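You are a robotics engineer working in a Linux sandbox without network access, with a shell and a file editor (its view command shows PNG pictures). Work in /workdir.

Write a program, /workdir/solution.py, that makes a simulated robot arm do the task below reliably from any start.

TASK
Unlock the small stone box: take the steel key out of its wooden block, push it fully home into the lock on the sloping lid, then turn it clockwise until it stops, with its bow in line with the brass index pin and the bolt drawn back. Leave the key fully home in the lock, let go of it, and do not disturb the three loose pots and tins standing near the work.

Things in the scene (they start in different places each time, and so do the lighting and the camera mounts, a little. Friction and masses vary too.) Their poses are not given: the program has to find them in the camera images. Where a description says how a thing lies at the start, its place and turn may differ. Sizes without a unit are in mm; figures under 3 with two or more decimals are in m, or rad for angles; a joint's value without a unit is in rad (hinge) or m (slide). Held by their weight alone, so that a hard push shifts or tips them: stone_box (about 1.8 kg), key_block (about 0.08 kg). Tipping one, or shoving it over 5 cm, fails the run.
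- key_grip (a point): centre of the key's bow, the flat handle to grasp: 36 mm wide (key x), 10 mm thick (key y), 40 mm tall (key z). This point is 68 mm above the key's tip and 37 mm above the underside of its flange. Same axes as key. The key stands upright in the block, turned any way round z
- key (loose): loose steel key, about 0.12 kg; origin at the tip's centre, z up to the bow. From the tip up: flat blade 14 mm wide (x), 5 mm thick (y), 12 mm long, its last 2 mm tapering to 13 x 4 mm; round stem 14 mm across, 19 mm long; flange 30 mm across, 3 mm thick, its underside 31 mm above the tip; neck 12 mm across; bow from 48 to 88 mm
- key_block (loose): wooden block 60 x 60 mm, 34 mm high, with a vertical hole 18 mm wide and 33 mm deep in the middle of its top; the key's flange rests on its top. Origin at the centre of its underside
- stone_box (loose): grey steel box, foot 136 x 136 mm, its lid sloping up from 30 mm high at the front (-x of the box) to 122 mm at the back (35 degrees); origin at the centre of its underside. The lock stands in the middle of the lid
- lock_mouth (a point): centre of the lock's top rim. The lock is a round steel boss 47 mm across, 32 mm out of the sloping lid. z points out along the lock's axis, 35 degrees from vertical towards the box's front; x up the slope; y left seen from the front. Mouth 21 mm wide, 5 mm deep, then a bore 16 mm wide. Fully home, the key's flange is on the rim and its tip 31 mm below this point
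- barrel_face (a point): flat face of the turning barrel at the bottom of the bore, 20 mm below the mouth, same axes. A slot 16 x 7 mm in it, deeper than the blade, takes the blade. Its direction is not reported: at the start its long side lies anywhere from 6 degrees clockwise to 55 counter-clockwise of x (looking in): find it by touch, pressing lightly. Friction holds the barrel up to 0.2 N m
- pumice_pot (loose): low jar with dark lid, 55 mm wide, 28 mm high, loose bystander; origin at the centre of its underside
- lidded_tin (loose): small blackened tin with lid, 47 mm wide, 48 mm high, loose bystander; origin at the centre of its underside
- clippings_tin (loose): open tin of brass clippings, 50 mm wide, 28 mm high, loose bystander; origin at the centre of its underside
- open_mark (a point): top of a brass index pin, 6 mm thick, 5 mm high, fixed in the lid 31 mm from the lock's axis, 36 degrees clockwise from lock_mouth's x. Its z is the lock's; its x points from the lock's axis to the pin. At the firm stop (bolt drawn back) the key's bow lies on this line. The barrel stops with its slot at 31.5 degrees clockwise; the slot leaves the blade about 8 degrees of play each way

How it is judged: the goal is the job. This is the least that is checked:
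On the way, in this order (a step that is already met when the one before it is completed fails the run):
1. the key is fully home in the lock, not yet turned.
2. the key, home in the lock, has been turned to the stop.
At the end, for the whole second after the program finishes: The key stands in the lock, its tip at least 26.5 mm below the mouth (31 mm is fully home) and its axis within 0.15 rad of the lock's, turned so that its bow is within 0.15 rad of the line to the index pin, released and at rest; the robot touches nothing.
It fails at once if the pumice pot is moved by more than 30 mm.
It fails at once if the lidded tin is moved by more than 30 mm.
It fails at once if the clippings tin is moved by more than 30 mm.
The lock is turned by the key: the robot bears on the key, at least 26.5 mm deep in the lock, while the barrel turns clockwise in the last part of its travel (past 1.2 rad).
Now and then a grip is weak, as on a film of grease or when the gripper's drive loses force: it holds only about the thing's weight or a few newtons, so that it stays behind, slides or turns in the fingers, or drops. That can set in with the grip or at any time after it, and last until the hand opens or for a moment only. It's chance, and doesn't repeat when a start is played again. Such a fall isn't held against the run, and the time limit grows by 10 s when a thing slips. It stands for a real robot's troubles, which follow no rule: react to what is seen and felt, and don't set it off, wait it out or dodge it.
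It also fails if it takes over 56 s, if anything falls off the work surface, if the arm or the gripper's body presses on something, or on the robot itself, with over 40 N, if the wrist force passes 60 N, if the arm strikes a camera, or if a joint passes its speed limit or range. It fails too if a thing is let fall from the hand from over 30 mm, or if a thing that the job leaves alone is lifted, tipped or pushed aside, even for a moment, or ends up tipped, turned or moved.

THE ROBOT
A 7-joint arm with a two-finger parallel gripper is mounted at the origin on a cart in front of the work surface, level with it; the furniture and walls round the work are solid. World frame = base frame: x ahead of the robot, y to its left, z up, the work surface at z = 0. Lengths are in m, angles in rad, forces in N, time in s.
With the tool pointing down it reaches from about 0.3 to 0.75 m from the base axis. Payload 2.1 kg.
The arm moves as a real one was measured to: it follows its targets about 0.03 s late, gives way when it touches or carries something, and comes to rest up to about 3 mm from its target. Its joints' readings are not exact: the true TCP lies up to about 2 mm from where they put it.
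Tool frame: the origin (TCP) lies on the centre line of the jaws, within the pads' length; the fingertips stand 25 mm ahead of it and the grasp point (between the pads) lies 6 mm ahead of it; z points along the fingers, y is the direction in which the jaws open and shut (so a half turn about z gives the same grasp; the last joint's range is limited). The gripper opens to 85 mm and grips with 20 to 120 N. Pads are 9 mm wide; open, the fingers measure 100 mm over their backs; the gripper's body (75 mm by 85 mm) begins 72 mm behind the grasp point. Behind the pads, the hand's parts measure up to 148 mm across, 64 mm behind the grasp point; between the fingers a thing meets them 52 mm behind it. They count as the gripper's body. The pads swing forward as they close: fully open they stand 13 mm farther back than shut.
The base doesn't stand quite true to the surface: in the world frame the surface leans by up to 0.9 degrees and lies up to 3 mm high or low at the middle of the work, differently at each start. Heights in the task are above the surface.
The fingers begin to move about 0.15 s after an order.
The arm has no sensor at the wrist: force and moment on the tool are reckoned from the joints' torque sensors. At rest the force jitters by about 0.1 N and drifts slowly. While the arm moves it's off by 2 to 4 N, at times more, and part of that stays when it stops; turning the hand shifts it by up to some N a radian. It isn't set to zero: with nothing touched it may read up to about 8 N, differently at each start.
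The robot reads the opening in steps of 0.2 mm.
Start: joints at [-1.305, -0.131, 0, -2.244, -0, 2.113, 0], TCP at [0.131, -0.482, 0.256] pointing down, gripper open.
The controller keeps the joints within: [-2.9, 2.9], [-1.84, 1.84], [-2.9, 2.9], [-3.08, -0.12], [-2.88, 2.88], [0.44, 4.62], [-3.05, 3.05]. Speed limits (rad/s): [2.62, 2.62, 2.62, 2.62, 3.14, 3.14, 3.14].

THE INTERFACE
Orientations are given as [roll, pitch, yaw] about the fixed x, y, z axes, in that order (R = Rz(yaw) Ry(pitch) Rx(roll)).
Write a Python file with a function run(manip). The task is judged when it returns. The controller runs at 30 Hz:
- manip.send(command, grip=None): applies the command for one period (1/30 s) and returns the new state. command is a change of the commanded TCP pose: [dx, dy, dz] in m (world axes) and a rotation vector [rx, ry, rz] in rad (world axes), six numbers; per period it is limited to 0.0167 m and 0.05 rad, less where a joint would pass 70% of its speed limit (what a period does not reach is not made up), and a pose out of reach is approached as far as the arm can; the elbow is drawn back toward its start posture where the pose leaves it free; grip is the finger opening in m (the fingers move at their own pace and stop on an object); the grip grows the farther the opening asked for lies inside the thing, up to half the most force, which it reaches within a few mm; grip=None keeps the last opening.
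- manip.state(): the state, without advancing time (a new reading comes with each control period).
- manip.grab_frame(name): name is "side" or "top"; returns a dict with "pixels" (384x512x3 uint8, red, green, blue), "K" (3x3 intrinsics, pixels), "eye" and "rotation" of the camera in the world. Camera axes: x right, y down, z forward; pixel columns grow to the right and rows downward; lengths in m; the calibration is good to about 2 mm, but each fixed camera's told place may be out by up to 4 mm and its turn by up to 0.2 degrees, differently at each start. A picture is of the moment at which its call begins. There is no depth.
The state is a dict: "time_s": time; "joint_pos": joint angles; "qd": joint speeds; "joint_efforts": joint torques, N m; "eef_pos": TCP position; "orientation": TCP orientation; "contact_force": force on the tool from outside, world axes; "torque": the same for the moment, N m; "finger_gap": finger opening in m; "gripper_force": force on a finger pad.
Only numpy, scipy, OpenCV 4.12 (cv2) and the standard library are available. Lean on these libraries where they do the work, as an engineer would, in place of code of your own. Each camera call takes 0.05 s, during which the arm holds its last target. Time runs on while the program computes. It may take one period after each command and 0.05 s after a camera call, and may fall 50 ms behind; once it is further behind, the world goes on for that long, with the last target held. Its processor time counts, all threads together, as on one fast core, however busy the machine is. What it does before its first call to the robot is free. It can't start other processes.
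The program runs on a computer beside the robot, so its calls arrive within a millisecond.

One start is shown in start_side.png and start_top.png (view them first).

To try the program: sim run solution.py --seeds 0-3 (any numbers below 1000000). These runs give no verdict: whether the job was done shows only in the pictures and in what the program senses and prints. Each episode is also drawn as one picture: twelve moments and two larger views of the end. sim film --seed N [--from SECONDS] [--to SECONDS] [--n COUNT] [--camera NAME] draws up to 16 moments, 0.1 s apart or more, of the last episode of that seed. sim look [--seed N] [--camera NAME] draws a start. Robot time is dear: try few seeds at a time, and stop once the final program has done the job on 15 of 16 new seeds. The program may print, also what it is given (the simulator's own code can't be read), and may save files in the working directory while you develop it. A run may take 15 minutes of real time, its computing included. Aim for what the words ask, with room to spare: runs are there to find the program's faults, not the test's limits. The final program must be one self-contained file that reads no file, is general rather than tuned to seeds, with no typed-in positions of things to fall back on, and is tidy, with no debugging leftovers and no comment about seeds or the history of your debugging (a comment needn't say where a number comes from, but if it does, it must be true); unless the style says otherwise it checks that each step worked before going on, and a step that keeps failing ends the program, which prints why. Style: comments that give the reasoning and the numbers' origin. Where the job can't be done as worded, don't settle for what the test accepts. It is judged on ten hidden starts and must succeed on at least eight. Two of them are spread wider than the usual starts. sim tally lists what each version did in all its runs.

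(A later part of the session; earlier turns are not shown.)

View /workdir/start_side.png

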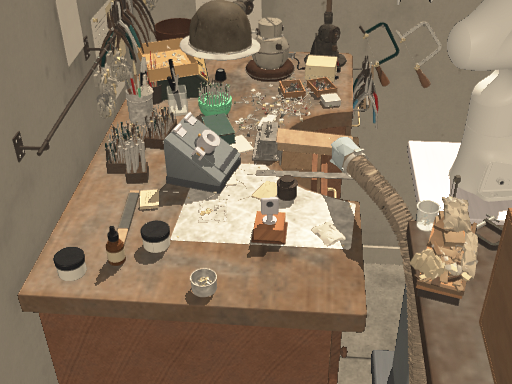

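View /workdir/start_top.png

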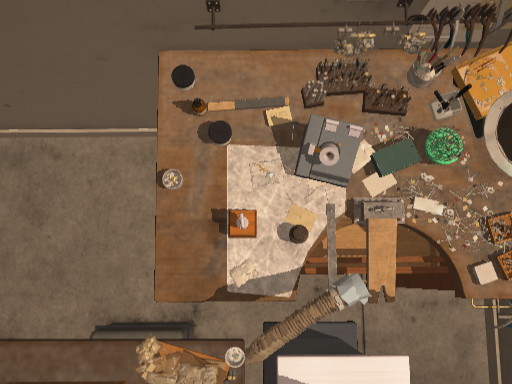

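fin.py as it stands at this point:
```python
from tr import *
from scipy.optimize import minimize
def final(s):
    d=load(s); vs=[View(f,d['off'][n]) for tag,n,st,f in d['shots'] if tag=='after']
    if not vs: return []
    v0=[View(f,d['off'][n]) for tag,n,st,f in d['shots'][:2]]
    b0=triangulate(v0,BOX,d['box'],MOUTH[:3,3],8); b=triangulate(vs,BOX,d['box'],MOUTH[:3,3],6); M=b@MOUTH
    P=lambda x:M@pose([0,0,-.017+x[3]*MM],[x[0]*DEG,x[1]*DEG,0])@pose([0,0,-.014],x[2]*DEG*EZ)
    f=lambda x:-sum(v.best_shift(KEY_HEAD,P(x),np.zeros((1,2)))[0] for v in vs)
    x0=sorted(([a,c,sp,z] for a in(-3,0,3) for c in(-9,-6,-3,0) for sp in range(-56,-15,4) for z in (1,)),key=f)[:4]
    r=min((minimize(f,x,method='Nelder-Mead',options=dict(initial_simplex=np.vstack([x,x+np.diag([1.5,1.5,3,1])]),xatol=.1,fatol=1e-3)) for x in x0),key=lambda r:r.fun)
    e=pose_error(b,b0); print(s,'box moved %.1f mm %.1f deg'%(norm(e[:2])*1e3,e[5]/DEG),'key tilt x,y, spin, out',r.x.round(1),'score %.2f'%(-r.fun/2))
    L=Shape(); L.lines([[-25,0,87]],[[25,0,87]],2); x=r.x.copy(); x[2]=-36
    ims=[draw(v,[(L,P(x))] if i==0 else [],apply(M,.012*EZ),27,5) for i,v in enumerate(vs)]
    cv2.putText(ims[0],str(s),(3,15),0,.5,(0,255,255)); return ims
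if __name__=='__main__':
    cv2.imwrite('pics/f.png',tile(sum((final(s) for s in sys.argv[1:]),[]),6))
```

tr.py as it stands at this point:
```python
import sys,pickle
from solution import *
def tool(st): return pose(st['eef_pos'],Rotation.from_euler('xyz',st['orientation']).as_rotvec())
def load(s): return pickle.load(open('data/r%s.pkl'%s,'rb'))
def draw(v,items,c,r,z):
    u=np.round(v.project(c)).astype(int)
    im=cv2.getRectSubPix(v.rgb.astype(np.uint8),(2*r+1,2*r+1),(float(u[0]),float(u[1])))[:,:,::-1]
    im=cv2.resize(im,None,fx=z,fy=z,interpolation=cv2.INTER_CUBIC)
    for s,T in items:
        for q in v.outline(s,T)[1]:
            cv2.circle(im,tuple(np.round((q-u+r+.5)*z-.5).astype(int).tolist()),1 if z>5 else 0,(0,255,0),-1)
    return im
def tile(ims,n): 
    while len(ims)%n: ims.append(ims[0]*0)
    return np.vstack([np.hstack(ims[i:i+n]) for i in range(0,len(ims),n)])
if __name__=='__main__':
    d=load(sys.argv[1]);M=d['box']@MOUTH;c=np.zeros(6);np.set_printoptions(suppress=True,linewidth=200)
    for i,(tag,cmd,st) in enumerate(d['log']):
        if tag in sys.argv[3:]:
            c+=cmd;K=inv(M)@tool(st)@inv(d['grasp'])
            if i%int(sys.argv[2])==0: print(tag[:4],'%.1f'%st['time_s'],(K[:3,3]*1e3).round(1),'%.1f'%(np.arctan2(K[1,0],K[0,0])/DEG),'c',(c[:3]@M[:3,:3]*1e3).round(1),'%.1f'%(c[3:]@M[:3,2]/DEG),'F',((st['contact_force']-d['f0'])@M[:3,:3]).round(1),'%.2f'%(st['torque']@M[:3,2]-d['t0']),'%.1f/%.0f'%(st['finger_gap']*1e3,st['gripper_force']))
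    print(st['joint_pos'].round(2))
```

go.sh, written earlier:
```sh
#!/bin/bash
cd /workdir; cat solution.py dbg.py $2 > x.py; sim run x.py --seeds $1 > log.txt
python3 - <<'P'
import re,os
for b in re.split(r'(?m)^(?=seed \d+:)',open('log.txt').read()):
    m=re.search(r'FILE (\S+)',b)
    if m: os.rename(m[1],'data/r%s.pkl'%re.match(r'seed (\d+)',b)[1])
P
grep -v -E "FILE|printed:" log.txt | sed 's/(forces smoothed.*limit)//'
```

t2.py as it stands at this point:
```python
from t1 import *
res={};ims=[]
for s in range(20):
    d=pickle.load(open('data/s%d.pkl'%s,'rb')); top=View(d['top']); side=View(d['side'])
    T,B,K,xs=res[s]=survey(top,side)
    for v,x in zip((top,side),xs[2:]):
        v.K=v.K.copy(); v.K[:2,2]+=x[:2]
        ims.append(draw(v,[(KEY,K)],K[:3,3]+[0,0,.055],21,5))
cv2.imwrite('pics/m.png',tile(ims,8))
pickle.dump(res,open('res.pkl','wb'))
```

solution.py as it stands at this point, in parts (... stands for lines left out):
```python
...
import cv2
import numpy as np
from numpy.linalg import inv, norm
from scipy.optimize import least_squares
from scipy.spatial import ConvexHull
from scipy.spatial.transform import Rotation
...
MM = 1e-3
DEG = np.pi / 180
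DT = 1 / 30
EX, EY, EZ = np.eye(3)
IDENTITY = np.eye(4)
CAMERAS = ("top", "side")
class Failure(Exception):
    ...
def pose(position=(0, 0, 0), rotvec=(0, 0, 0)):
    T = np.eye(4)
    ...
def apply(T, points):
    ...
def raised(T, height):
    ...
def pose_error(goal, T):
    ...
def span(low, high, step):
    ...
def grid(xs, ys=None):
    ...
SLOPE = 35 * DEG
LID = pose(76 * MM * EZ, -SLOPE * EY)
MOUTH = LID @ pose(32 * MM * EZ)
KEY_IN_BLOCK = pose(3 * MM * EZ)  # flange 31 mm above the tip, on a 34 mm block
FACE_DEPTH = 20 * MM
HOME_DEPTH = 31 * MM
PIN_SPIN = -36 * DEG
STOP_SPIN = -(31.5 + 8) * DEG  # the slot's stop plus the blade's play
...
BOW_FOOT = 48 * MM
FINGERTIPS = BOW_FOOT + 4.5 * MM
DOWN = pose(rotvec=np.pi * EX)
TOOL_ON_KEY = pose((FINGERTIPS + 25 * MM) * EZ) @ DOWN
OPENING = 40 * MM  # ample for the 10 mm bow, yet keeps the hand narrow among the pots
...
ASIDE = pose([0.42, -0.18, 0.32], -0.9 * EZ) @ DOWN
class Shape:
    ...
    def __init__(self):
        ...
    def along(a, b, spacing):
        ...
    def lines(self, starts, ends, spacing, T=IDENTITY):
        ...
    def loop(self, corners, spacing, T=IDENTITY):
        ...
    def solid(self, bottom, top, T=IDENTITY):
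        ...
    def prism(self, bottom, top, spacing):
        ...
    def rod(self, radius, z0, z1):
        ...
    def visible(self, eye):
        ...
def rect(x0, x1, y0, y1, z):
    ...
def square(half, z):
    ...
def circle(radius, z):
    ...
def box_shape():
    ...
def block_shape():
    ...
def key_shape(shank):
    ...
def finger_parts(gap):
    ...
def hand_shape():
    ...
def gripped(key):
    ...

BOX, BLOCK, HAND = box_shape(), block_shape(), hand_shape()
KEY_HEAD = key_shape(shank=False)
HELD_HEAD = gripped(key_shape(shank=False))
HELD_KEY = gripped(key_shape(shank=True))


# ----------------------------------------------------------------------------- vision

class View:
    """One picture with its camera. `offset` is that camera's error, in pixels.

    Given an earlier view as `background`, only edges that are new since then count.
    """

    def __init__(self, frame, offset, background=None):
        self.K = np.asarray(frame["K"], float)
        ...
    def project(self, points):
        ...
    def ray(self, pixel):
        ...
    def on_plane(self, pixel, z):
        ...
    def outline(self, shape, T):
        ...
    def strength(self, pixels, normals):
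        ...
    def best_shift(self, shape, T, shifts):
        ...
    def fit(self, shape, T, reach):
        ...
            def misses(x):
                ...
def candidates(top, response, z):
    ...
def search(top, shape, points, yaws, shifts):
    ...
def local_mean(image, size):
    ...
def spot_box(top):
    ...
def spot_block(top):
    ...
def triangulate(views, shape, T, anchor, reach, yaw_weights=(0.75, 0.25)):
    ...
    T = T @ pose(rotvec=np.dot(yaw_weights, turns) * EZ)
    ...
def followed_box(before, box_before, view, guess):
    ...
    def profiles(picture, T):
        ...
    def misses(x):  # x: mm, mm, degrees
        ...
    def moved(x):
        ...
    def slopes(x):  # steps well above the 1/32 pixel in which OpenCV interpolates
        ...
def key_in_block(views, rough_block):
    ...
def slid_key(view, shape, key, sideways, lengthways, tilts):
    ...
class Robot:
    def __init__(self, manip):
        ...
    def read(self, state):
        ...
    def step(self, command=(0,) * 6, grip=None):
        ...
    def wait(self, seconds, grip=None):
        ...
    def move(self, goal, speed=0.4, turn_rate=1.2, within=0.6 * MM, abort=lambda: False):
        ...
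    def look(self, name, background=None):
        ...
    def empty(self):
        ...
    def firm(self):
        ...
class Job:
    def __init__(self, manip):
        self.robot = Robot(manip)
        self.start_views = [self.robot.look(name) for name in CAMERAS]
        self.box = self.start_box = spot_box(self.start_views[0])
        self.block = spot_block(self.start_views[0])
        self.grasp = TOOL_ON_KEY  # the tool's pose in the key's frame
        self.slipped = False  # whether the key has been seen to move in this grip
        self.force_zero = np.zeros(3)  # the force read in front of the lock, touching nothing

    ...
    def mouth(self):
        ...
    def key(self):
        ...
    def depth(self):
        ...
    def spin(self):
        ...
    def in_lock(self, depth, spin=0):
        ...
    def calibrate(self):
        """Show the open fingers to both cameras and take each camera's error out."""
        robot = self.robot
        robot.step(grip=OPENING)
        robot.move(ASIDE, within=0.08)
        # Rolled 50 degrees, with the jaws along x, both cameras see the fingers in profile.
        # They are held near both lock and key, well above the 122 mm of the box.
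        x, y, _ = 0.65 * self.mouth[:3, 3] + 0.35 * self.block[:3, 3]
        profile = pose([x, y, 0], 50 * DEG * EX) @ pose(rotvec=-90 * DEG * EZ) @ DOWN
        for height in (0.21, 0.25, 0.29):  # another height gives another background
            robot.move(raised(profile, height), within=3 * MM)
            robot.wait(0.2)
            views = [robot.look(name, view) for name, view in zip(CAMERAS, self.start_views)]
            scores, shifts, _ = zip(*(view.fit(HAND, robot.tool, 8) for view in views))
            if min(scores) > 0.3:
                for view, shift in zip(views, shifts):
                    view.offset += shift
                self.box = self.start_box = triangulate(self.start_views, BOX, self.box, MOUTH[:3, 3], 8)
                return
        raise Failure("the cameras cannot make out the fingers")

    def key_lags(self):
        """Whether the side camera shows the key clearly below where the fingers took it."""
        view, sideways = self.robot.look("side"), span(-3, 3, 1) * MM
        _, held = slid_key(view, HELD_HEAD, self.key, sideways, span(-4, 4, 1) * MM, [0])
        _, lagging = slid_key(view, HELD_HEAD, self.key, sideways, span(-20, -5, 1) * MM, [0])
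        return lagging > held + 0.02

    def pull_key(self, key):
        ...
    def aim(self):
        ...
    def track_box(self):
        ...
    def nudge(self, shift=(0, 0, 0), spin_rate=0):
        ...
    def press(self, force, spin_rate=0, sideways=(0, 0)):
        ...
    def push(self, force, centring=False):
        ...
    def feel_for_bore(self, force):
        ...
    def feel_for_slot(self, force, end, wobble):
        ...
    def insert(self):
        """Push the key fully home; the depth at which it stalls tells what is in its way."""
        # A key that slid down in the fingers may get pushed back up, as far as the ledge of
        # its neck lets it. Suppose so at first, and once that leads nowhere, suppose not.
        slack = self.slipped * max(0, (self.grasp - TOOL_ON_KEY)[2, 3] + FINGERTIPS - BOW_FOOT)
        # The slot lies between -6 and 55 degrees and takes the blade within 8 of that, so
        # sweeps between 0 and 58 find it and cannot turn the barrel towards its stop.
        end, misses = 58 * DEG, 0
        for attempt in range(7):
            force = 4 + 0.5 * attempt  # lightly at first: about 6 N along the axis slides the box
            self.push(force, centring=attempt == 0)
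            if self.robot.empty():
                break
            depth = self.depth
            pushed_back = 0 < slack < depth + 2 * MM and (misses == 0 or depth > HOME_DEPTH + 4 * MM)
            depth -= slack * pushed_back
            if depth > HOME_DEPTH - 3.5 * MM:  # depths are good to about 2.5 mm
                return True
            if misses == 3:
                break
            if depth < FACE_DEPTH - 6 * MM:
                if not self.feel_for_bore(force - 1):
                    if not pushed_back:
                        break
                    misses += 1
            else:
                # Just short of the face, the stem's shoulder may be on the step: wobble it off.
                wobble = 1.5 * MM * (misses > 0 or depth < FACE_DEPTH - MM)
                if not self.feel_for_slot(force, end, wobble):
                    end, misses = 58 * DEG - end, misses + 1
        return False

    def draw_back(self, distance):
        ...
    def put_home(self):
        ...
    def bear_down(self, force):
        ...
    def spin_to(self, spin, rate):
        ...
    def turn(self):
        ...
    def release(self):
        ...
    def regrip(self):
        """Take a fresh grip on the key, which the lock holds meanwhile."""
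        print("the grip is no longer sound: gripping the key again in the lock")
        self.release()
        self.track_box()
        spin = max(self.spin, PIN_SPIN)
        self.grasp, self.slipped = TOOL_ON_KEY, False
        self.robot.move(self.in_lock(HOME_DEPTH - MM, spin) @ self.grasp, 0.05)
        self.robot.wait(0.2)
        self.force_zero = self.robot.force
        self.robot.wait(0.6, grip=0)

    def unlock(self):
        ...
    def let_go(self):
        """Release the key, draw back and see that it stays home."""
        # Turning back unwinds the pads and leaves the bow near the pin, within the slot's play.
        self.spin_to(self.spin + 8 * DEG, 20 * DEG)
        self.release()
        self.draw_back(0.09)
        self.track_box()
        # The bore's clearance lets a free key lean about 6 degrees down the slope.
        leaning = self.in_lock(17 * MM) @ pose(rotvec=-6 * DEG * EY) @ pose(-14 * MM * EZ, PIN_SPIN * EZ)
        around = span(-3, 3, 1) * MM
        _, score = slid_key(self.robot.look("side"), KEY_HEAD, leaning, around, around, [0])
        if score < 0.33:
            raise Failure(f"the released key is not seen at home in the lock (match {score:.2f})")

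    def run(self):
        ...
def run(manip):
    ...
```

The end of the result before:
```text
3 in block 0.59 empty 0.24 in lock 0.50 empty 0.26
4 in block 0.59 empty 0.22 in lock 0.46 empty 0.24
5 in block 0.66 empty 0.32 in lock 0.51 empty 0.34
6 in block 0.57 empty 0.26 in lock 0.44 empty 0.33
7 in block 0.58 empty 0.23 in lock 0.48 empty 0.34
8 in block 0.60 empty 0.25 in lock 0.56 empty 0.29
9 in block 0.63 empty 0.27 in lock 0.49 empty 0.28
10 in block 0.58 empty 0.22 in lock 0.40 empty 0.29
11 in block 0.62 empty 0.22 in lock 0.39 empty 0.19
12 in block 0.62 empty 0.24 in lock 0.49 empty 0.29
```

```bash
cd /workdir; sed -i 's/score < 0.33/score < 0.36/' solution.py
cat > f1.py <<'E'

_send=_M.send; _W=dict(weak=False,n=0,turn=0)
def _s(s,c,grip=None):
    if _TAG[0]=='turn':
        _W['turn']+=1
        if _W['turn']==35: _W['weak']=True
    if _TAG[0]=='pull_key' and _J[0].robot.firm() and c[2]>0 and not _W['n']: _W['n']=1; _W['weak']=True
    if grip: _W['weak']=False
    return _send(s,c,.0101 if _W['weak'] else grip)
_M.send=_s
E
cat > f2.py <<'E'

_kb=key_in_block
def key_in_block(*a): return _kb(*a)@pose([.002,0,.082],10*DEG*EY)@pose([0,0,-.07])
Job.key_lags=lambda s:False
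E
./go.sh 13 f1.py; ./go.sh 14 f2.py; python3 fin.py 13 14
```

```text
seed 13: stopped at 34.74 s: the program stopped with an error, or used up its computing time (34.74 s, 1.26 s of it while the program computed)
  peaks : {'wrist_N': 9.92, 'joint_speed': 0.78}
    Traceback (most recent call last):
      File "/workdir/x.py", line 849, in run
        _p.dump(dict(log=_LOG,shots=_SH,**(dict(box=j.box,block=j.block,grasp=j.grasp,off=j.robot.offsets,f0=j.force_zero,t0=j.twist_zero) if j else {})),open(name,'wb'))
                                                                                                                             ^^^^^^^^^^^^
    AttributeError: 'Job' object has no attribute 'twist_zero'
    4.0 calibrate -> None | key [ -9.6 101.3  80.3][ -49.6   41.6 -121. ] F [0.1 6.2 2.3] gap 39.9/0
      off {'top': array([-1.01342709, -1.02782933]), 'side': array([ 1.09901331, -0.78031355])} box [586.3 244.   -3.1][ 0.   0.  -5.8] block [439.5 378.8   0. ][ 0.  0. 66.]
        fit 0.41/-9.5 fit 0.47/-0.8 fit 0.59/-0.9 fit 0.62/-0.7
    the grip on the key is not sound: gripping again
    12.1 pull_key -> True | key [-79.9 117.9 133.9][19.6 29.6 35.9] F [2.3 5.7 0.8] gap 8.2/60
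        fit 0.55/1.1 fit 0.59/1.9 fit 0.62/-4.6 fit 0.49/0.1 slid 0.48(2.0 2.0 0) slid 0.27(2.0 -5.0 0)
    16.0 aim -> True | key [0.6 1.5 8.1][ 0.1 -0.   0. ] F [0. 0. 0.] gap 8.2/60
      inhand [1.  0.  1.8][-0.  0.  0.]
        slid 0.44(1.0 2.0 -0) slid 0.44(1.5 1.5 -0) slid 0.44(0.6 -0.3 -0) slid 0.49(0.0 1.0 -0) slid 0.49(0.0 -0.0 -0) slid 0.49(-0.6 -0.9 -0)
    18.3 push -> None | key [  0.4   1.4 -14.3][ 0.2 -0.1  0. ] F [0.6 0.7 3.7] gap 8.2/60
    19.5 feel_for_slot -> True | key [  0.6   2.3 -18.1][ 0.3 -0.3 13.5] F [2.2 0.3 5. ] gap 8.2/60
    19.8 push -> None | key [  0.6   2.2 -18. ][ 0.3 -0.3 13.7] F [2.2 0.4 4.5] gap 8.2/60
    20.8 feel_for_slot -> True | key [  0.3   1.9 -21.7][ 0.2 -0.3 34.2] F [ 4.  -1.8  0.9] gap 8.2/60
    22.5 push -> None | key [  0.4   1.8 -28.4][ 0.2 -0.2 34.5] F [ 4.3 -0.6  5. ] gap 8.2/61
    22.5 insert -> True | key [  0.4   1.8 -28.4][ 0.2 -0.2 34.5] F [ 4.3 -0.6  5. ] gap 8.2/61
    23.9 turn -> False | key [ -1.    3.  -28.9][ 0.8 -0.4  7.5] F [ 2.7 -1.3  8. ] gap 10.2/8
        (35: 0.7 -0.4 0.3 61N) (7: 1.7 -0.7 -0.9 8N)
    the grip is no longer sound: gripping the key again in the lock
    26.2 regrip -> None | key [ -0.2   1.8 -29.2][ 0.2 -0.1  7.5] F [-0.4  1.8 -1.2] gap 8.7/57
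        (7: 1.7 -0.7 -0.9 0N)
    30.1 turn -> True | key [ -1.    4.7 -29.4][  1.5   1.6 -58.7] F [1.9 4.2 3.6] gap 8.7/64
        (8: 1.7 -1.7 -0.7 58N) (-39: 3.1 -2.1 -2.6 63N) (-40: 3.1 -2.1 -2.6 63N) (-42: 3.1 -2.1 -2.6 63N) (-44: 3.1 -2.1 -2.6 63N) (-46: 3.1 -2.1 -2.6 63N) (-48: 3.2 -2.0 -2.6 63N) (-50: 3.2 -2.0 -2.6 63N) (-52: 3.2 -2.0 -2.6 63N) (-54: 3.2 -2.0 -2.6 63N) (-56: 3.2 -2.0 -2.6 63N) (-58: 3.2 -2.1 -2.8 64N) (-60: 3.3 -2.6 -4.0 64N)
    33.0 let_go -> None | key [-3.2  2.5 51.3][  1.3   1.5 -50.7] F [-0.7  3.   0.2] gap 39.9/0
        (-51: 3.3 -2.6 -4.2 0N) slid 0.42(-1.0 -2.0 -0)
    unlocked
    END 33.0
seed 13 drawn, picture: /workdir/pics/film_48_13.png
1 run
seed 14: stopped at 34.81 s: the program stopped with an error, or used up its computing time (34.81 s, 1.26 s of it while the program computed)
  peaks : {'wrist_N': 9.78, 'joint_speed': 0.73}
    Traceback (most recent call last):
      File "/workdir/x.py", line 849, in run
        _p.dump(dict(log=_LOG,shots=_SH,**(dict(box=j.box,block=j.block,grasp=j.grasp,off=j.robot.offsets,f0=j.force_zero,t0=j.twist_zero) if j else {})),open(name,'wb'))
                                                                                                                             ^^^^^^^^^^^^
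    AttributeError: 'Job' object has no attribute 'twist_zero'
    3.8 calibrate -> None | key [ 84.9 116.4   8.6][ -38.2   29.7 -136. ] F [ 1.8  1.5 -2.8] gap 39.9/0
      off {'top': array([-1.87982054,  1.02968555]), 'side': array([-2.10023444,  0.53317614])} box [527.8 162.4   1.6][ 0.   0.  20.5] block [570.9 356.4   0. ][ 0.  0. 36.]
        fit 0.47/-2.8 fit 0.54/-3.5 fit 0.63/0.0 fit 0.56/-1.9
    8.9 pull_key -> True | key [151.4 155.5 -18.6][-24.5  15.3 -45.3] F [ 2.4  1.2 -2.9] gap 7.2/61
        fit 0.57/-1.9 fit 0.55/-2.3 fit 0.68/-1.3 fit 0.56/-5.3
    the key has moved in the fingers: aiming again
    13.2 aim -> True | key [ 1.8 -0.3  8. ][ 0.  -0.2  0. ] F [0. 0. 0.] gap 7.2/61
      inhand [-12.4   0.  -10.8][-0.  9.  0.]
        slid 0.13(-3.0 -4.0 0) slid 0.32(-11.2 -11.3 8) slid 0.34(-1.5 0.3 1) slid 0.35(0.0 0.0 -0) slid 0.35(0.0 0.0 -0) slid 0.36(0.3 0.0 -0)
    16.9 push -> None | key [ -0.5   0.  -27.7][ 0.  -0.   0.1] F [-1.4 -1.9  3.9] gap 7.2/61
    19.3 feel_for_bore -> True | key [  0.8   0.7 -31.6][-0.2 -0.4 -0.1] F [ 2.2 -2.6  1.6] gap 7.2/61
    20.5 push -> None | key [  0.7   0.7 -34.8][-0.  -0.5  0. ] F [ 1.8 -2.2  4.6] gap 7.2/61
    23.2 feel_for_slot -> False | key [  2.7  -0.1 -36.3][-0.6 -0.8 58.1] F [ 4.2 -1.2  7.2] gap 7.2/62
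    23.5 push -> None | key [  2.9  -0.3 -36.3][-0.5 -0.7 58.6] F [ 4.  -1.1  5.2] gap 7.2/62
    23.5 insert -> True | key [  2.9  -0.3 -36.3][-0.5 -0.7 58.6] F [ 4.  -1.1  5.2] gap 7.2/62
    the grip is no longer sound: gripping the key again in the lock
    26.3 regrip -> None | key [  0.3   0.9 -30.4][ 0.  -0.1 57.9] F [-0.3  0.6  1.5] gap 8.4/56
        (59: 4.9 3.5 1.1 0N)
    30.6 turn -> True | key [ -1.2  -0.5 -30.9][  1.7   1.4 -47.9] F [ 3.2 -1.4  3.8] gap 8.2/58
        (58: 6.6 3.5 1.6 57N) (-40: 7.2 5.5 -1.3 57N) (-39: 7.2 5.6 -1.4 57N) (-41: 7.2 5.6 -1.4 57N) (-43: 7.2 5.6 -1.4 57N) (-45: 7.2 5.6 -1.4 57N) (-47: 7.3 5.7 -1.8 57N) (-49: 7.5 5.9 -2.5 58N)
    33.4 let_go -> None | key [-2.3  0.3 49. ][  1.7   1.7 -39.9] F [ 0.6 -1.9 -1.2] gap 39.9/0
        (-40: 7.5 6.1 -2.8 0N) slid 0.51(-2.0 3.0 0)
    unlocked
    END 33.4
seed 14 drawn, picture: /workdir/pics/film_49_14.png
1 run
Traceback (most recent call last):
  File "<stdin>", line 4, in <module>
FileNotFoundError: [Errno 2] No such file or directory: 'data/r_1799219568545779828.pkl' -> 'data/r13.pkl'
Traceback (most recent call last):
  File "<stdin>", line 4, in <module>
FileNotFoundError: [Errno 2] No such file or directory: 'data/r_1799219624088467877.pkl' -> 'data/r14.pkl'
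Traceback (most recent call last):
  File "/workdir/fin.py", line 17, in <module>
    cv2.imwrite('pics/f.png',tile(sum((final(s) for s in sys.argv[1:]),[]),6))
                                  ~~~^^^^^^^^^^^^^^^^^^^^^^^^^^^^^^^^^^^^^
  File "/workdir/fin.py", line 17, in <genexpr>
    cv2.imwrite('pics/f.png',tile(sum((final(s) for s in sys.argv[1:]),[]),6))
                                       ~~~~~^^^
  File "/workdir/fin.py", line 4, in final
    d=load(s); vs=[View(f,d['off'][n]) for tag,n,st,f in d['shots'] if tag=='after']
  File "/workdir/tr.py", line 4, in load
    def load(s): return pickle.load(open('data/r%s.pkl'%s,'rb'))
                                    ~~~~^^^^^^^^^^^^^^^^^^^^^^^
FileNotFoundError: [Errno 2] No such file or directory: 'data/r13.pkl'
```

```bash
cd /workdir; sed -i 's/,t0=j.twist_zero/,t0=0/' dbg.py; cat > t8.py <<'E'
from tr import *
ims=[]
for s in range(0,13):
    d=load(s); o=[]
    for i in (0,1):
        bg=View(d['shots'][i][3],np.zeros(2)); tag,n,st,f=d['shots'][2+i]; v=View(f,d['off'][n].copy(),bg); P=tool(st)
        g=grid(span(-2,2,.1)); sc,k=v.best_shift(HAND,P,g); o+=[round(float(sc),2),g[k].round(1)]
        if s in(3,5,6,11,12): ims.append(draw(v,[(HAND,P)],apply(P,-.012*EZ),25,7))
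    print(s,*o)
cv2.imwrite('pics/m.png',tile(ims[::2]+ims[1::2],5))
E
python3 t8.py
```

View /workdir/pics/m.png

```text
0 0.51 [0.  0.2] 0.57 [0.3 0.3]
1 0.48 [0.3 0.2] 0.55 [0.  0.3]
2 0.51 [0.2 0.3] 0.54 [ 0.3 -0.1]
3 0.45 [0.1 0.4] 0.53 [0.  0.4]
4 0.49 [0.6 0.5] 0.52 [ 0.5 -0.1]
5 0.43 [-0.1  0.3] 0.55 [0.1 0.4]
6 0.48 [0.2 0.4] 0.56 [0.4 0.4]
7 0.41 [-0.1  0.3] 0.51 [ 0.2 -0.1]
8 0.44 [0.1 0.3] 0.57 [0.2 0.5]
9 0.5 [0.3 0.3] 0.52 [0.5 0.4]
10 0.43 [0.5 0.5] 0.51 [ 0.6 -0.6]
11 0.51 [0.3 0.1] 0.51 [0.4 0.5]
12 0.48 [-0.6  0.2] 0.55 [0.4 0.6]
```

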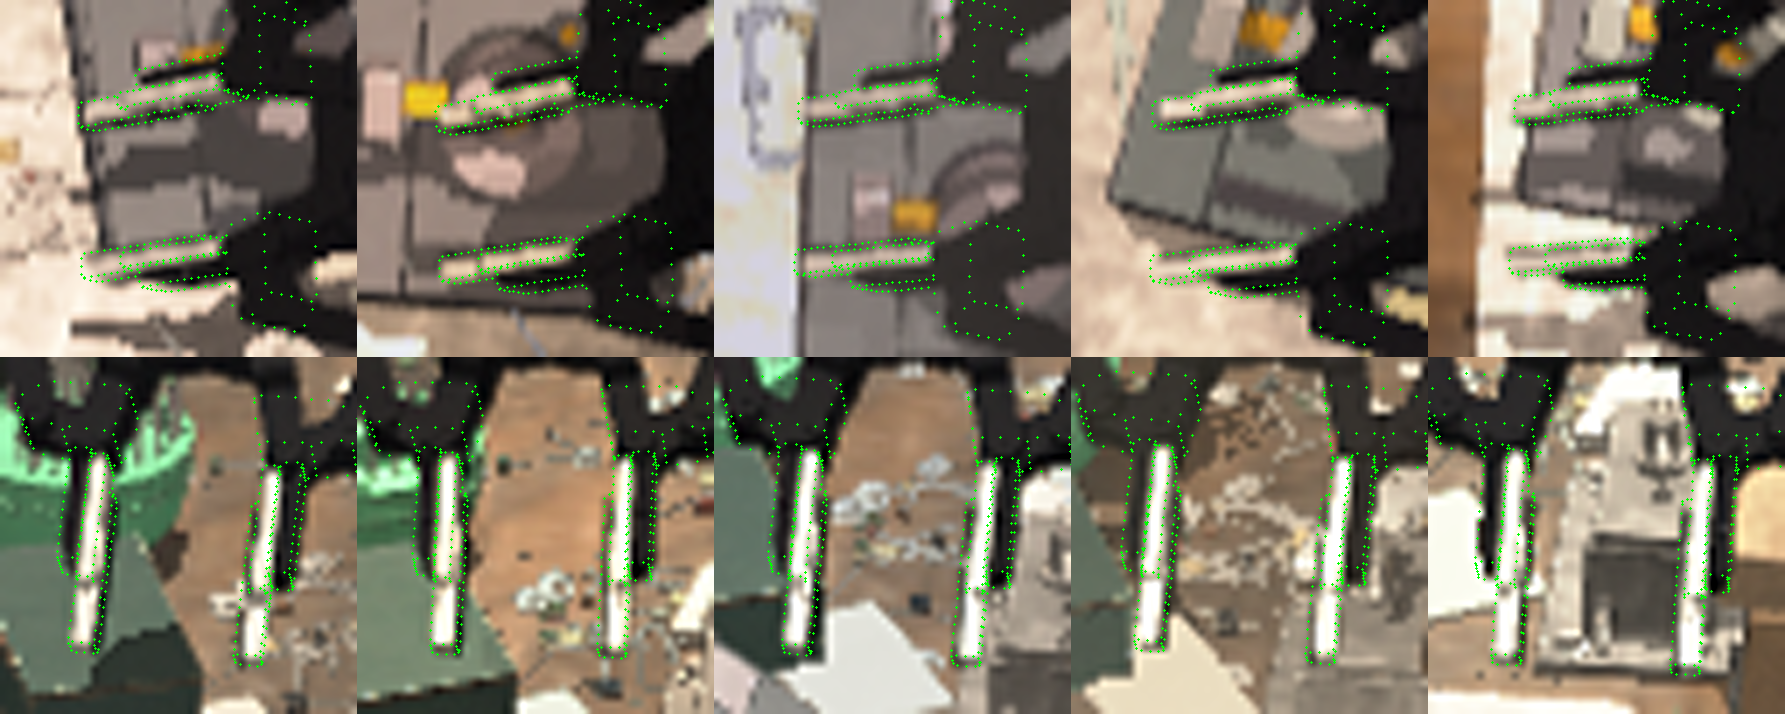

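```bash
cd /workdir; python3 - <<'E'
t=open('solution.py').read()
def sub(a,b,new):
    global t
    i=t.index(a); j=t.index(b,i) if b else len(t); t=t[:i]+new+t[j:]
def rep(a,b):
    global t
    assert a in t,a; t=t.replace(a,b)
sub("        for height in (0.21","    def key_lags",'''        shifts = {name: [] for name in CAMERAS}
        for height in (0.24, 0.22, 0.20):  # each height gives another background
            robot.move(raised(profile, height), within=3 * MM)
            robot.wait(0.15)
            for name, background in zip(CAMERAS, self.start_views):
                score, shift, _ = robot.look(name, background).fit(HAND, robot.tool, 8)
                if score > 0.3:
                    shifts[name].append(shift)
        for name in CAMERAS:
            if not shifts[name]:
                raise Failure(f"the {name} camera cannot make out the fingers")
            robot.offsets[name] += np.median(shifts[name], axis=0)
        self.box = self.start_box = triangulate(self.start_views, BOX, self.box, MOUTH[:3, 3], 8)

''')
rep("depth > HOME_DEPTH - 3.5 * MM:  # depths are good to about 2.5 mm\n","""depth > HOME_DEPTH - 4.5 * MM:  # depths are good to about 3 mm
                if not self.slipped:
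                    self.home_depth = min(depth, HOME_DEPTH)  # any more may be the fingers sliding
""")
rep("depth < FACE_DEPTH - 6 * MM","depth < FACE_DEPTH - 8.5 * MM")
rep("self.in_lock(HOME_DEPTH - MM, spin) @ self.grasp, 0.05)","self.in_lock(self.home_depth - 2 * MM, spin) @ self.grasp, 0.05)")
rep("        self.robot.move(self.in_lock(self.home_depth","        # Let go of, the key leans on the edge of its flange and so rises a little.\n        self.robot.move(self.in_lock(self.home_depth")
rep("        self.force_zero = np.zeros(3)  #","        self.home_depth = HOME_DEPTH  # until it has been felt\n        self.force_zero = np.zeros(3)  #")
rep("# ----------------------------------------------------------------------------- vision\n","""# ----------------------------------------------------------------------------- vision
# A score is the mean edge strength along a model's outline. True matches score about 0.35
# to 0.7, by model; each threshold below lies under what its model's true matches scored.
""")
open('solution.py','w').write(t)
E
./go.sh 100-107 | grep -v -E "drawn|fit 0|off \{|calibrate|pull_key|insert ->|unlocked"|cut -c1-330; python3 fin.py $(seq 100 107)
```

View /workdir/pics/f.png

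```text
seed 100: ran (27.8 s, 1.28 s of it while the program computed)
  peaks : {'wrist_N': 9.88, 'joint_speed': 0.77}
    14.3 aim -> True | key [-0.4  0.   7.9][ 0.  0. -0.] F [0. 0. 0.] gap 8.2/59
      inhand [-2. -0. -0.][-0.  0. -0.]
        slid 0.33(-2.0 -1.0 0) slid 0.33(-1.5 0.0 0) slid 0.33(0.0 0.3 0) slid 0.38(0.0 1.0 0) slid 0.38(0.0 0.0 0) slid 0.38(-0.0 -0.3 0)
    17.1 push -> None | key [ -0.   -0.1 -20.8][-0.1 -0.1 -0. ] F [-0.1 -0.3  3.6] gap 8.2/59
    17.4 feel_for_slot -> True | key [ -0.1  -0.6 -24.3][-0.1 -0.1  6.1] F [0.3 0.3 0.1] gap 8.2/58
    18.2 push -> None | key [  0.4  -0.4 -31.5][-0.1 -0.1  6.4] F [-0.7 -2.   4.6] gap 8.2/59
    21.9 turn -> True | key [  0.2  -0.2 -31.3][  1.1   0.4 -58. ] F [ 0.9 -2.6  5.7] gap 8.2/67
        (6: 0.7 0.3 -0.3 60N) (-39: 2.4 0.8 -1.2 63N) (-41: 2.4 0.8 -1.2 63N) (-43: 2.5 0.8 -1.2 63N) (-45: 2.5 0.8 -1.2 63N) (-47: 2.5 0.8 -1.2 63N) (-49: 2.5 0.9 -1.2 63N) (-51: 2.5 0.9 -1.2 63N) (-53: 2.5 0.9 -1.2 63N) (-55: 2.6 0.9 -1.3 64N) (-56: 2.8 1.0 -1.5 66N) (-58: 2.9 1.0 -1.9 67N)
    24.7 let_go -> None | key [ 0.2 -0.4 50.4][  1.    0.4 -50.1] F [-0.  -1.8  0.5] gap 39.9/0
        (-50: 2.9 1.1 -2.0 0N) slid 0.47(-1.0 -1.0 0)
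    END 24.7
seed 101: ran (29.12 s, 1.24 s of it while the program computed)
  peaks : {'wrist_N': 11.91, 'joint_speed': 0.79}
    14.8 aim -> True | key [1.6 0.5 7.6][ 0.  -0.1  0.1] F [0. 0. 0.] gap 8.4/59
      inhand [ 0.3 -0.   5.1][-0.  0.  0.]
        slid 0.47(-0.0 4.0 -0) slid 0.49(-0.0 4.5 -0) slid 0.50(-0.0 1.5 -0) slid 0.45(0.0 -1.0 -0) slid 0.45(0.0 0.0 -0) slid 0.45(0.3 0.6 -0)
    16.2 push -> None | key [ 0.2  0.1 -4.5][-0.1 -0.1  0. ] F [ 0.3 -0.5  3.8] gap 8.4/60
    16.9 feel_for_bore -> True | key [-0.7  0.3 -6.4][-0. -0.  0.] F [1.7 0.7 0.5] gap 8.4/60
    18.0 push -> None | key [ -0.5   1.  -15.6][ 0.1 -0.1  0. ] F [0.8 1.3 4.2] gap 8.4/60
    18.5 feel_for_slot -> True | key [ -0.7   1.8 -19.1][ 0.2 -0.2  8.5] F [ 0.4 -0.5  3.4] gap 8.4/60
    18.8 push -> None | key [ -0.6   1.7 -19.4][ 0.1 -0.2  8.7] F [ 0.1 -0.6  4.9] gap 8.4/60
    19.2 feel_for_slot -> True | key [ -1.1   2.1 -23.1][ 0.1 -0.1 15.1] F [-0.1 -1.  -0.4] gap 8.4/60
    19.9 push -> None | key [ -0.8   2.1 -30. ][ 0.1 -0.2 15.5] F [-0.6 -0.7  5.3] gap 8.4/60
    23.5 turn -> True | key [ -0.4   4.9 -29.9][  1.    0.5 -54.3] F [4.9 4.3 6.8] gap 8.4/63
        (15: 1.0 0.3 -0.1 61N) (-39: 1.9 0.3 -0.5 61N) (-41: 1.9 0.3 -0.5 61N) (-43: 1.9 0.3 -0.5 61N) (-45: 1.9 0.3 -0.5 61N) (-47: 1.8 0.3 -0.5 61N) (-49: 1.8 0.3 -0.5 61N) (-51: 1.8 0.3 -0.5 62N) (-53: 2.0 0.3 -0.7 62N) (-55: 2.4 0.0 -1.3 63N)
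    26.3 let_go -> None | key [-1.3  2.2 52.2][  0.5   0.4 -46.5] F [ 1.3  2.3 -0.3] gap 39.9/0
        (-47: 2.5 0.1 -1.4 0N) slid 0.58(-3.0 1.0 -0)
    END 26.3
seed 102: ran (25.66 s, 1.29 s of it while the program computed)
  peaks : {'wrist_N': 9.62, 'joint_speed': 0.74}
    13.3 aim -> True | key [0.7 0.6 7.7][0.2 0.1 0. ] F [0. 0. 0.] gap 8.4/57
      inhand [-1.4  0.   0.5][-0.  0.  0.]
        slid 0.40(-2.0 2.0 0) slid 0.40(-1.5 1.5 0) slid 0.41(0.6 0.0 0) slid 0.42(0.0 0.0 -0) slid 0.42(0.0 -1.5 -0) slid 0.42(0.0 -1.5 -0)
    16.6 push -> None | key [  0.4   1.2 -33. ][ 0.1 -0.  -0.1] F [-0.2 -1.1  4.8] gap 8.4/57
    19.9 turn -> True | key [ -1.3   2.2 -32.6][  1.4   0.4 -56.1] F [2.8 0.7 2.4] gap 8.4/63
        (-0: 3.1 0.7 -0.9 58N) (-39: 4.5 0.4 -1.3 62N) (-41: 4.5 0.4 -1.3 62N) (-43: 4.5 0.4 -1.3 62N) (-45: 4.5 0.4 -1.3 62N) (-47: 4.5 0.4 -1.3 62N) (-49: 4.5 0.4 -1.3 62N) (-51: 4.5 0.4 -1.3 62N) (-53: 4.5 0.4 -1.3 62N) (-55: 4.5 0.4 -1.3 63N) (-57: 4.4 0.1 -2.2 63N)
    22.8 let_go -> None | key [-3.5  0.9 48.5][  1.2   0.4 -48.3] F [ 1.8  1.2 -0.2] gap 39.9/0
        (-48: 4.4 0.0 -2.3 0N) slid 0.42(-1.0 -1.0 -0)
    END 22.8
seed 103: ran (29.92 s, 1.31 s of it while the program computed)
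  peaks : {'wrist_N': 10.8, 'joint_speed': 0.68}
    13.7 aim -> True | key [ 1.8 -0.3  8. ][-0.1 -0.2  0.1] F [0. 0. 0.] gap 7.9/58
      inhand [-1.   0.  -1.6][-0.  0. -0.]
        slid 0.37(-1.0 -1.0 0) slid 0.36(0.0 -1.5 0) slid 0.37(0.3 -0.3 0) slid 0.41(0.0 0.0 0) slid 0.41(0.0 0.0 0) slid 0.42(-0.3 -0.3 0)
    15.2 push -> None | key [-0.2 -0.  -6.7][ 0. -0.  0.] F [-2.3 -0.2  3.9] gap 7.9/59
    17.6 feel_for_bore -> True | key [-0.9  3.9 -9.7][ 0.  -0.1 -0. ] F [-0.3  0.6  0.3] gap 7.9/58
    18.9 push -> None | key [ -1.1   1.8 -24.4][-0.  -0.2  0. ] F [ 0.8 -0.2  3.9] gap 7.9/59
    19.7 feel_for_slot -> True | key [ -1.4   1.4 -28.3][-0.  -0.1 16.7] F [ 0.3 -0.5 -1.2] gap 7.9/58
    20.4 push -> None | key [ -1.1   1.2 -35.6][-0.1 -0.2 17. ] F [-1.1 -0.9  4.4] gap 7.9/59
    24.4 turn -> True | key [ -5.2   0.2 -32.7][  1.7   0.3 -57.5] F [ 3.2 -0.4  5.3] gap 7.9/66
        (17: 5.7 3.8 -0.8 60N) (-39: 6.9 4.9 -1.7 64N) (-41: 7.0 5.0 -1.9 63N) (-43: 7.0 5.0 -1.9 64N) (-45: 7.0 5.0 -1.9 63N) (-47: 7.0 5.0 -1.9 63N) (-49: 7.0 5.0 -1.9 63N) (-51: 7.0 5.0 -1.9 63N) (-53: 7.0 5.0 -1.9 64N) (-55: 7.0 5.0 -1.9 64N) (-56: 7.2 5.1 -2.3 65N) (-58: 7.3 5.3 -3.0 66N)
    27.2 let_go -> None | key [-7.8 -0.2 46.9][  1.3   0.5 -49.7] F [ 1.3  0.1 -1. ] gap 39.9/0
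        (-50: 7.3 5.5 -3.2 0N) slid 0.53(-2.0 2.0 0)
    END 27.2
seed 104: ran (27.27 s, 1.25 s of it while the program computed)
  peaks : {'wrist_N': 9.26, 'joint_speed': 0.77}
    13.8 aim -> True | key [0.6 1.5 8.1][ 0.1 -0.   0. ] F [0. 0. 0.] gap 8.4/59
      inhand [-2.3 -0.   3.3][-0.  0. -0.]
        slid 0.43(-2.0 3.0 -0) slid 0.42(-1.5 3.0 -0) slid 0.43(0.0 0.3 -0) slid 0.49(0.0 0.0 -0) slid 0.49(0.0 0.0 -0) slid 0.50(-0.3 0.0 -0)
    17.3 push -> None | key [  0.1   0.5 -18.5][ 0.1 -0.1  0. ] F [ 0.4 -1.7  3.6] gap 8.4/59
    17.7 feel_for_slot -> True | key [  0.4   0.9 -22.4][ 0.2 -0.1  6.2] F [ 0.6 -0.2  0.9] gap 8.4/59
    18.5 push -> None | key [ -0.3   0.9 -29.3][ 0.2 -0.1  6.5] F [-0.5 -0.4  4. ] gap 8.4/59
    21.4 turn -> True | key [ -0.6   3.3 -29.1][  1.2   0.5 -50.1] F [ 4.7 -0.1  6.5] gap 8.4/58
        (6: 1.2 -0.1 -0.2 60N) (-39: 2.6 -0.3 -0.8 57N) (-41: 2.5 -0.3 -0.8 58N) (-43: 2.6 -0.3 -0.8 57N) (-45: 2.6 -0.3 -0.8 57N) (-47: 2.6 -0.2 -0.9 57N) (-49: 2.7 -0.4 -1.2 57N) (-50: 2.8 -0.6 -1.7 58N)
    24.2 let_go -> None | key [-0.2  1.5 50.9][  1.    0.5 -42.3] F [ 2.2 -3.6  1.3] gap 39.9/0
        (-42: 2.9 -0.6 -1.7 0N) slid 0.43(-2.0 0.0 -0)
    END 24.2
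seed 105: ran (31.73 s, 1.3 s of it while the program computed)
  peaks : {'wrist_N': 9.42, 'joint_speed': 0.78}
    15.1 aim -> True | key [1.6 0.9 7.9][ 0.1 -0.1  0. ] F [0. 0. 0.] gap 8.2/59
      inhand [-1.9 -0.   2.7][-0.  0. -0.]
        slid 0.46(-1.0 2.0 0) slid 0.46(-1.5 1.5 0) slid 0.47(-0.3 0.0 0) slid 0.49(0.0 1.0 0) slid 0.48(0.0 1.5 0) slid 0.49(-0.6 -0.3 0)
    16.6 push -> None | key [ 0.2 -0.  -5.6][-0.1 -0.1  0. ] F [ 0.7 -1.3  4. ] gap 8.2/59
    18.2 feel_for_bore -> True | key [-1.9 -2.1 -6.8][-0.3 -0.  -0. ] F [ 0.2 -0.9  1. ] gap 8.2/59
    19.7 push -> None | key [ -1.8  -1.3 -20.4][-0. -0.  0.] F [-0.5 -1.5  5.4] gap 8.2/60
    21.4 feel_for_slot -> True | key [ -2.3  -2.2 -24.2][-0.1  0.  37. ] F [ 0.8 -2.5  0.2] gap 8.2/59
    22.2 push -> None | key [ -1.6  -2.2 -31.7][-0.1 -0.1 37.3] F [ 0.7 -3.9  4.7] gap 8.2/60
    26.1 turn -> True | key [ -1.8   1.8 -31.5][  1.1   0.7 -52. ] F [5.5 3.  5.2] gap 8.2/59
        (37: 0.4 0.3 -0.2 60N) (-39: 1.8 0.7 -1.2 59N) (-41: 1.7 0.7 -1.2 59N) (-43: 1.7 0.7 -1.2 59N) (-45: 1.7 0.7 -1.2 59N) (-47: 1.7 0.7 -1.1 59N) (-49: 1.7 0.7 -1.1 59N) (-51: 1.7 0.7 -1.1 59N) (-53: 2.0 0.4 -1.8 59N)
    28.9 let_go -> None | key [-1.3 -1.  48.4][  0.7   0.4 -44.3] F [ 3.2  0.9 -1.2] gap 39.9/0
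        (-44: 2.0 0.4 -1.8 0N) slid 0.49(-3.0 3.0 -0)
    END 28.9
seed 106: ran (25.47 s, 1.27 s of it while the program computed)
  peaks : {'wrist_N': 11.75, 'joint_speed': 0.73}
    13.9 aim -> True | key [-0.6  0.   8.2][-0.1  0.  -0. ] F [0. 0. 0.] gap 8.2/59
      inhand [-2.6  0.   1. ][0. 0. 0.]
        slid 0.31(-2.0 1.0 0) slid 0.31(-3.0 1.5 0) slid 0.32(-0.6 0.3 0) slid 0.41(0.0 0.0 0) slid 0.41(0.0 0.0 0) slid 0.41(0.0 -0.3 0)
    16.9 push -> None | key [ -0.5   0.2 -31.1][ 0.2  0.1 -0. ] F [-2.8 -1.2  4.1] gap 8.2/60
    19.9 turn -> True | key [ -1.9   1.4 -31.2][  1.2   0.7 -51.8] F [4.6 2.9 7.4] gap 8.2/59
        (0: 1.7 0.7 -0.1 60N) (-39: 4.1 1.2 -0.8 59N) (-41: 4.0 1.4 -0.7 59N) (-43: 4.0 1.3 -0.7 59N) (-45: 4.0 1.3 -0.7 59N) (-47: 4.0 1.3 -0.7 59N) (-49: 4.0 1.3 -0.7 59N) (-51: 4.2 1.2 -1.1 59N) (-52: 4.5 1.0 -1.8 59N)
    22.8 let_go -> None | key [-2.4 -1.4 49.8][  0.8   0.6 -44.1] F [2.2 2.7 0.9] gap 39.9/0
        (-44: 4.6 1.0 -1.8 0N) slid 0.53(-3.0 1.0 -0)
    END 22.8
seed 107: ran (29.58 s, 1.17 s of it while the program computed)
  peaks : {'wrist_N': 13.9, 'joint_speed': 0.73}
    13.8 aim -> True | key [1.4 0.5 7.7][ 0.1 -0.1 -0. ] F [0. 0. 0.] gap 8.4/57
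      inhand [-2.9  0.   1.7][0. 0. 0.]
        slid 0.36(-3.0 2.0 0) slid 0.36(-3.0 1.5 0) slid 0.37(-0.3 -0.3 0) slid 0.39(1.0 -0.0 0) slid 0.38(1.5 0.0 0) slid 0.39(-0.6 -0.0 0)
    16.1 push -> None | key [  0.7   0.7 -17.8][ 0.1 -0.3  0.1] F [-0.3  0.7  5.7] gap 8.4/58
    17.9 feel_for_slot -> True | key [  0.4  -0.2 -21.5][ 0.1 -0.3 38.1] F [-0.9  0.9 -1.1] gap 8.4/58
    18.7 push -> None | key [  1.   -0.2 -29.1][ 0.  -0.4 38.3] F [-2.5  0.6  6.7] gap 8.4/58
    23.6 turn -> True | key [  1.1   3.8 -28.7][  1.5   0.5 -61.5] F [4.2 0.5 3.3] gap 8.4/69
        (38: 0.7 0.6 -0.1 59N) (-39: 2.9 1.6 -1.3 64N) (-41: 2.9 1.6 -1.3 63N) (-43: 2.9 1.6 -1.2 63N) (-45: 2.9 1.6 -1.2 63N) (-47: 2.9 1.6 -1.3 63N) (-49: 2.9 1.6 -1.3 62N) (-51: 2.9 1.6 -1.3 63N) (-52: 2.9 1.6 -1.3 63N) (-54: 2.9 1.6 -1.3 64N) (-56: 2.9 1.6 -1.3 65N) (-58: 2.9 1.6 -1.3 67N) (-60: 2.9 1.5 -1.6 68N) (-62: 3.0 1
    26.9 let_go -> None | key [-3.1  0.7 50.6][  0.9   0.3 -53.8] F [ 0.2 -0.6  0.3] gap 39.9/0
        (-54: 3.1 1.2 -2.3 0N) slid 0.44(-3.0 2.0 -0)
    END 26.9
8 run
100 box moved 3.0 mm -1.7 deg key tilt x,y, spin, out [ -0.6  -5.3 -33.   -1. ] score 0.39
101 box moved 2.9 mm -1.5 deg key tilt x,y, spin, out [ -3.5  -8.6 -40.6  -0.2] score 0.49
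102 box moved 4.4 mm -2.4 deg key tilt x,y, spin, out [ -1.5  -6.4 -28.3  -0.5] score 0.36
103 box moved 8.8 mm -3.3 deg key tilt x,y, spin, out [ -1.7  -6.1 -32.6   2.8] score 0.48
104 box moved 3.0 mm -1.9 deg key tilt x,y, spin, out [ -1.6  -7.3 -36.6   0.5] score 0.37
105 box moved 2.3 mm -2.1 deg key tilt x,y, spin, out [ -1.7  -7.3 -33.4  -0.1] score 0.44
106 box moved 4.4 mm -2.2 deg key tilt x,y, spin, out [  0.1  -8.  -32.5  -0.7] score 0.46
107 box moved 3.2 mm -2.8 deg key tilt x,y, spin, out [ -2.1  -6.3 -30.4   0.1] score 0.38
```

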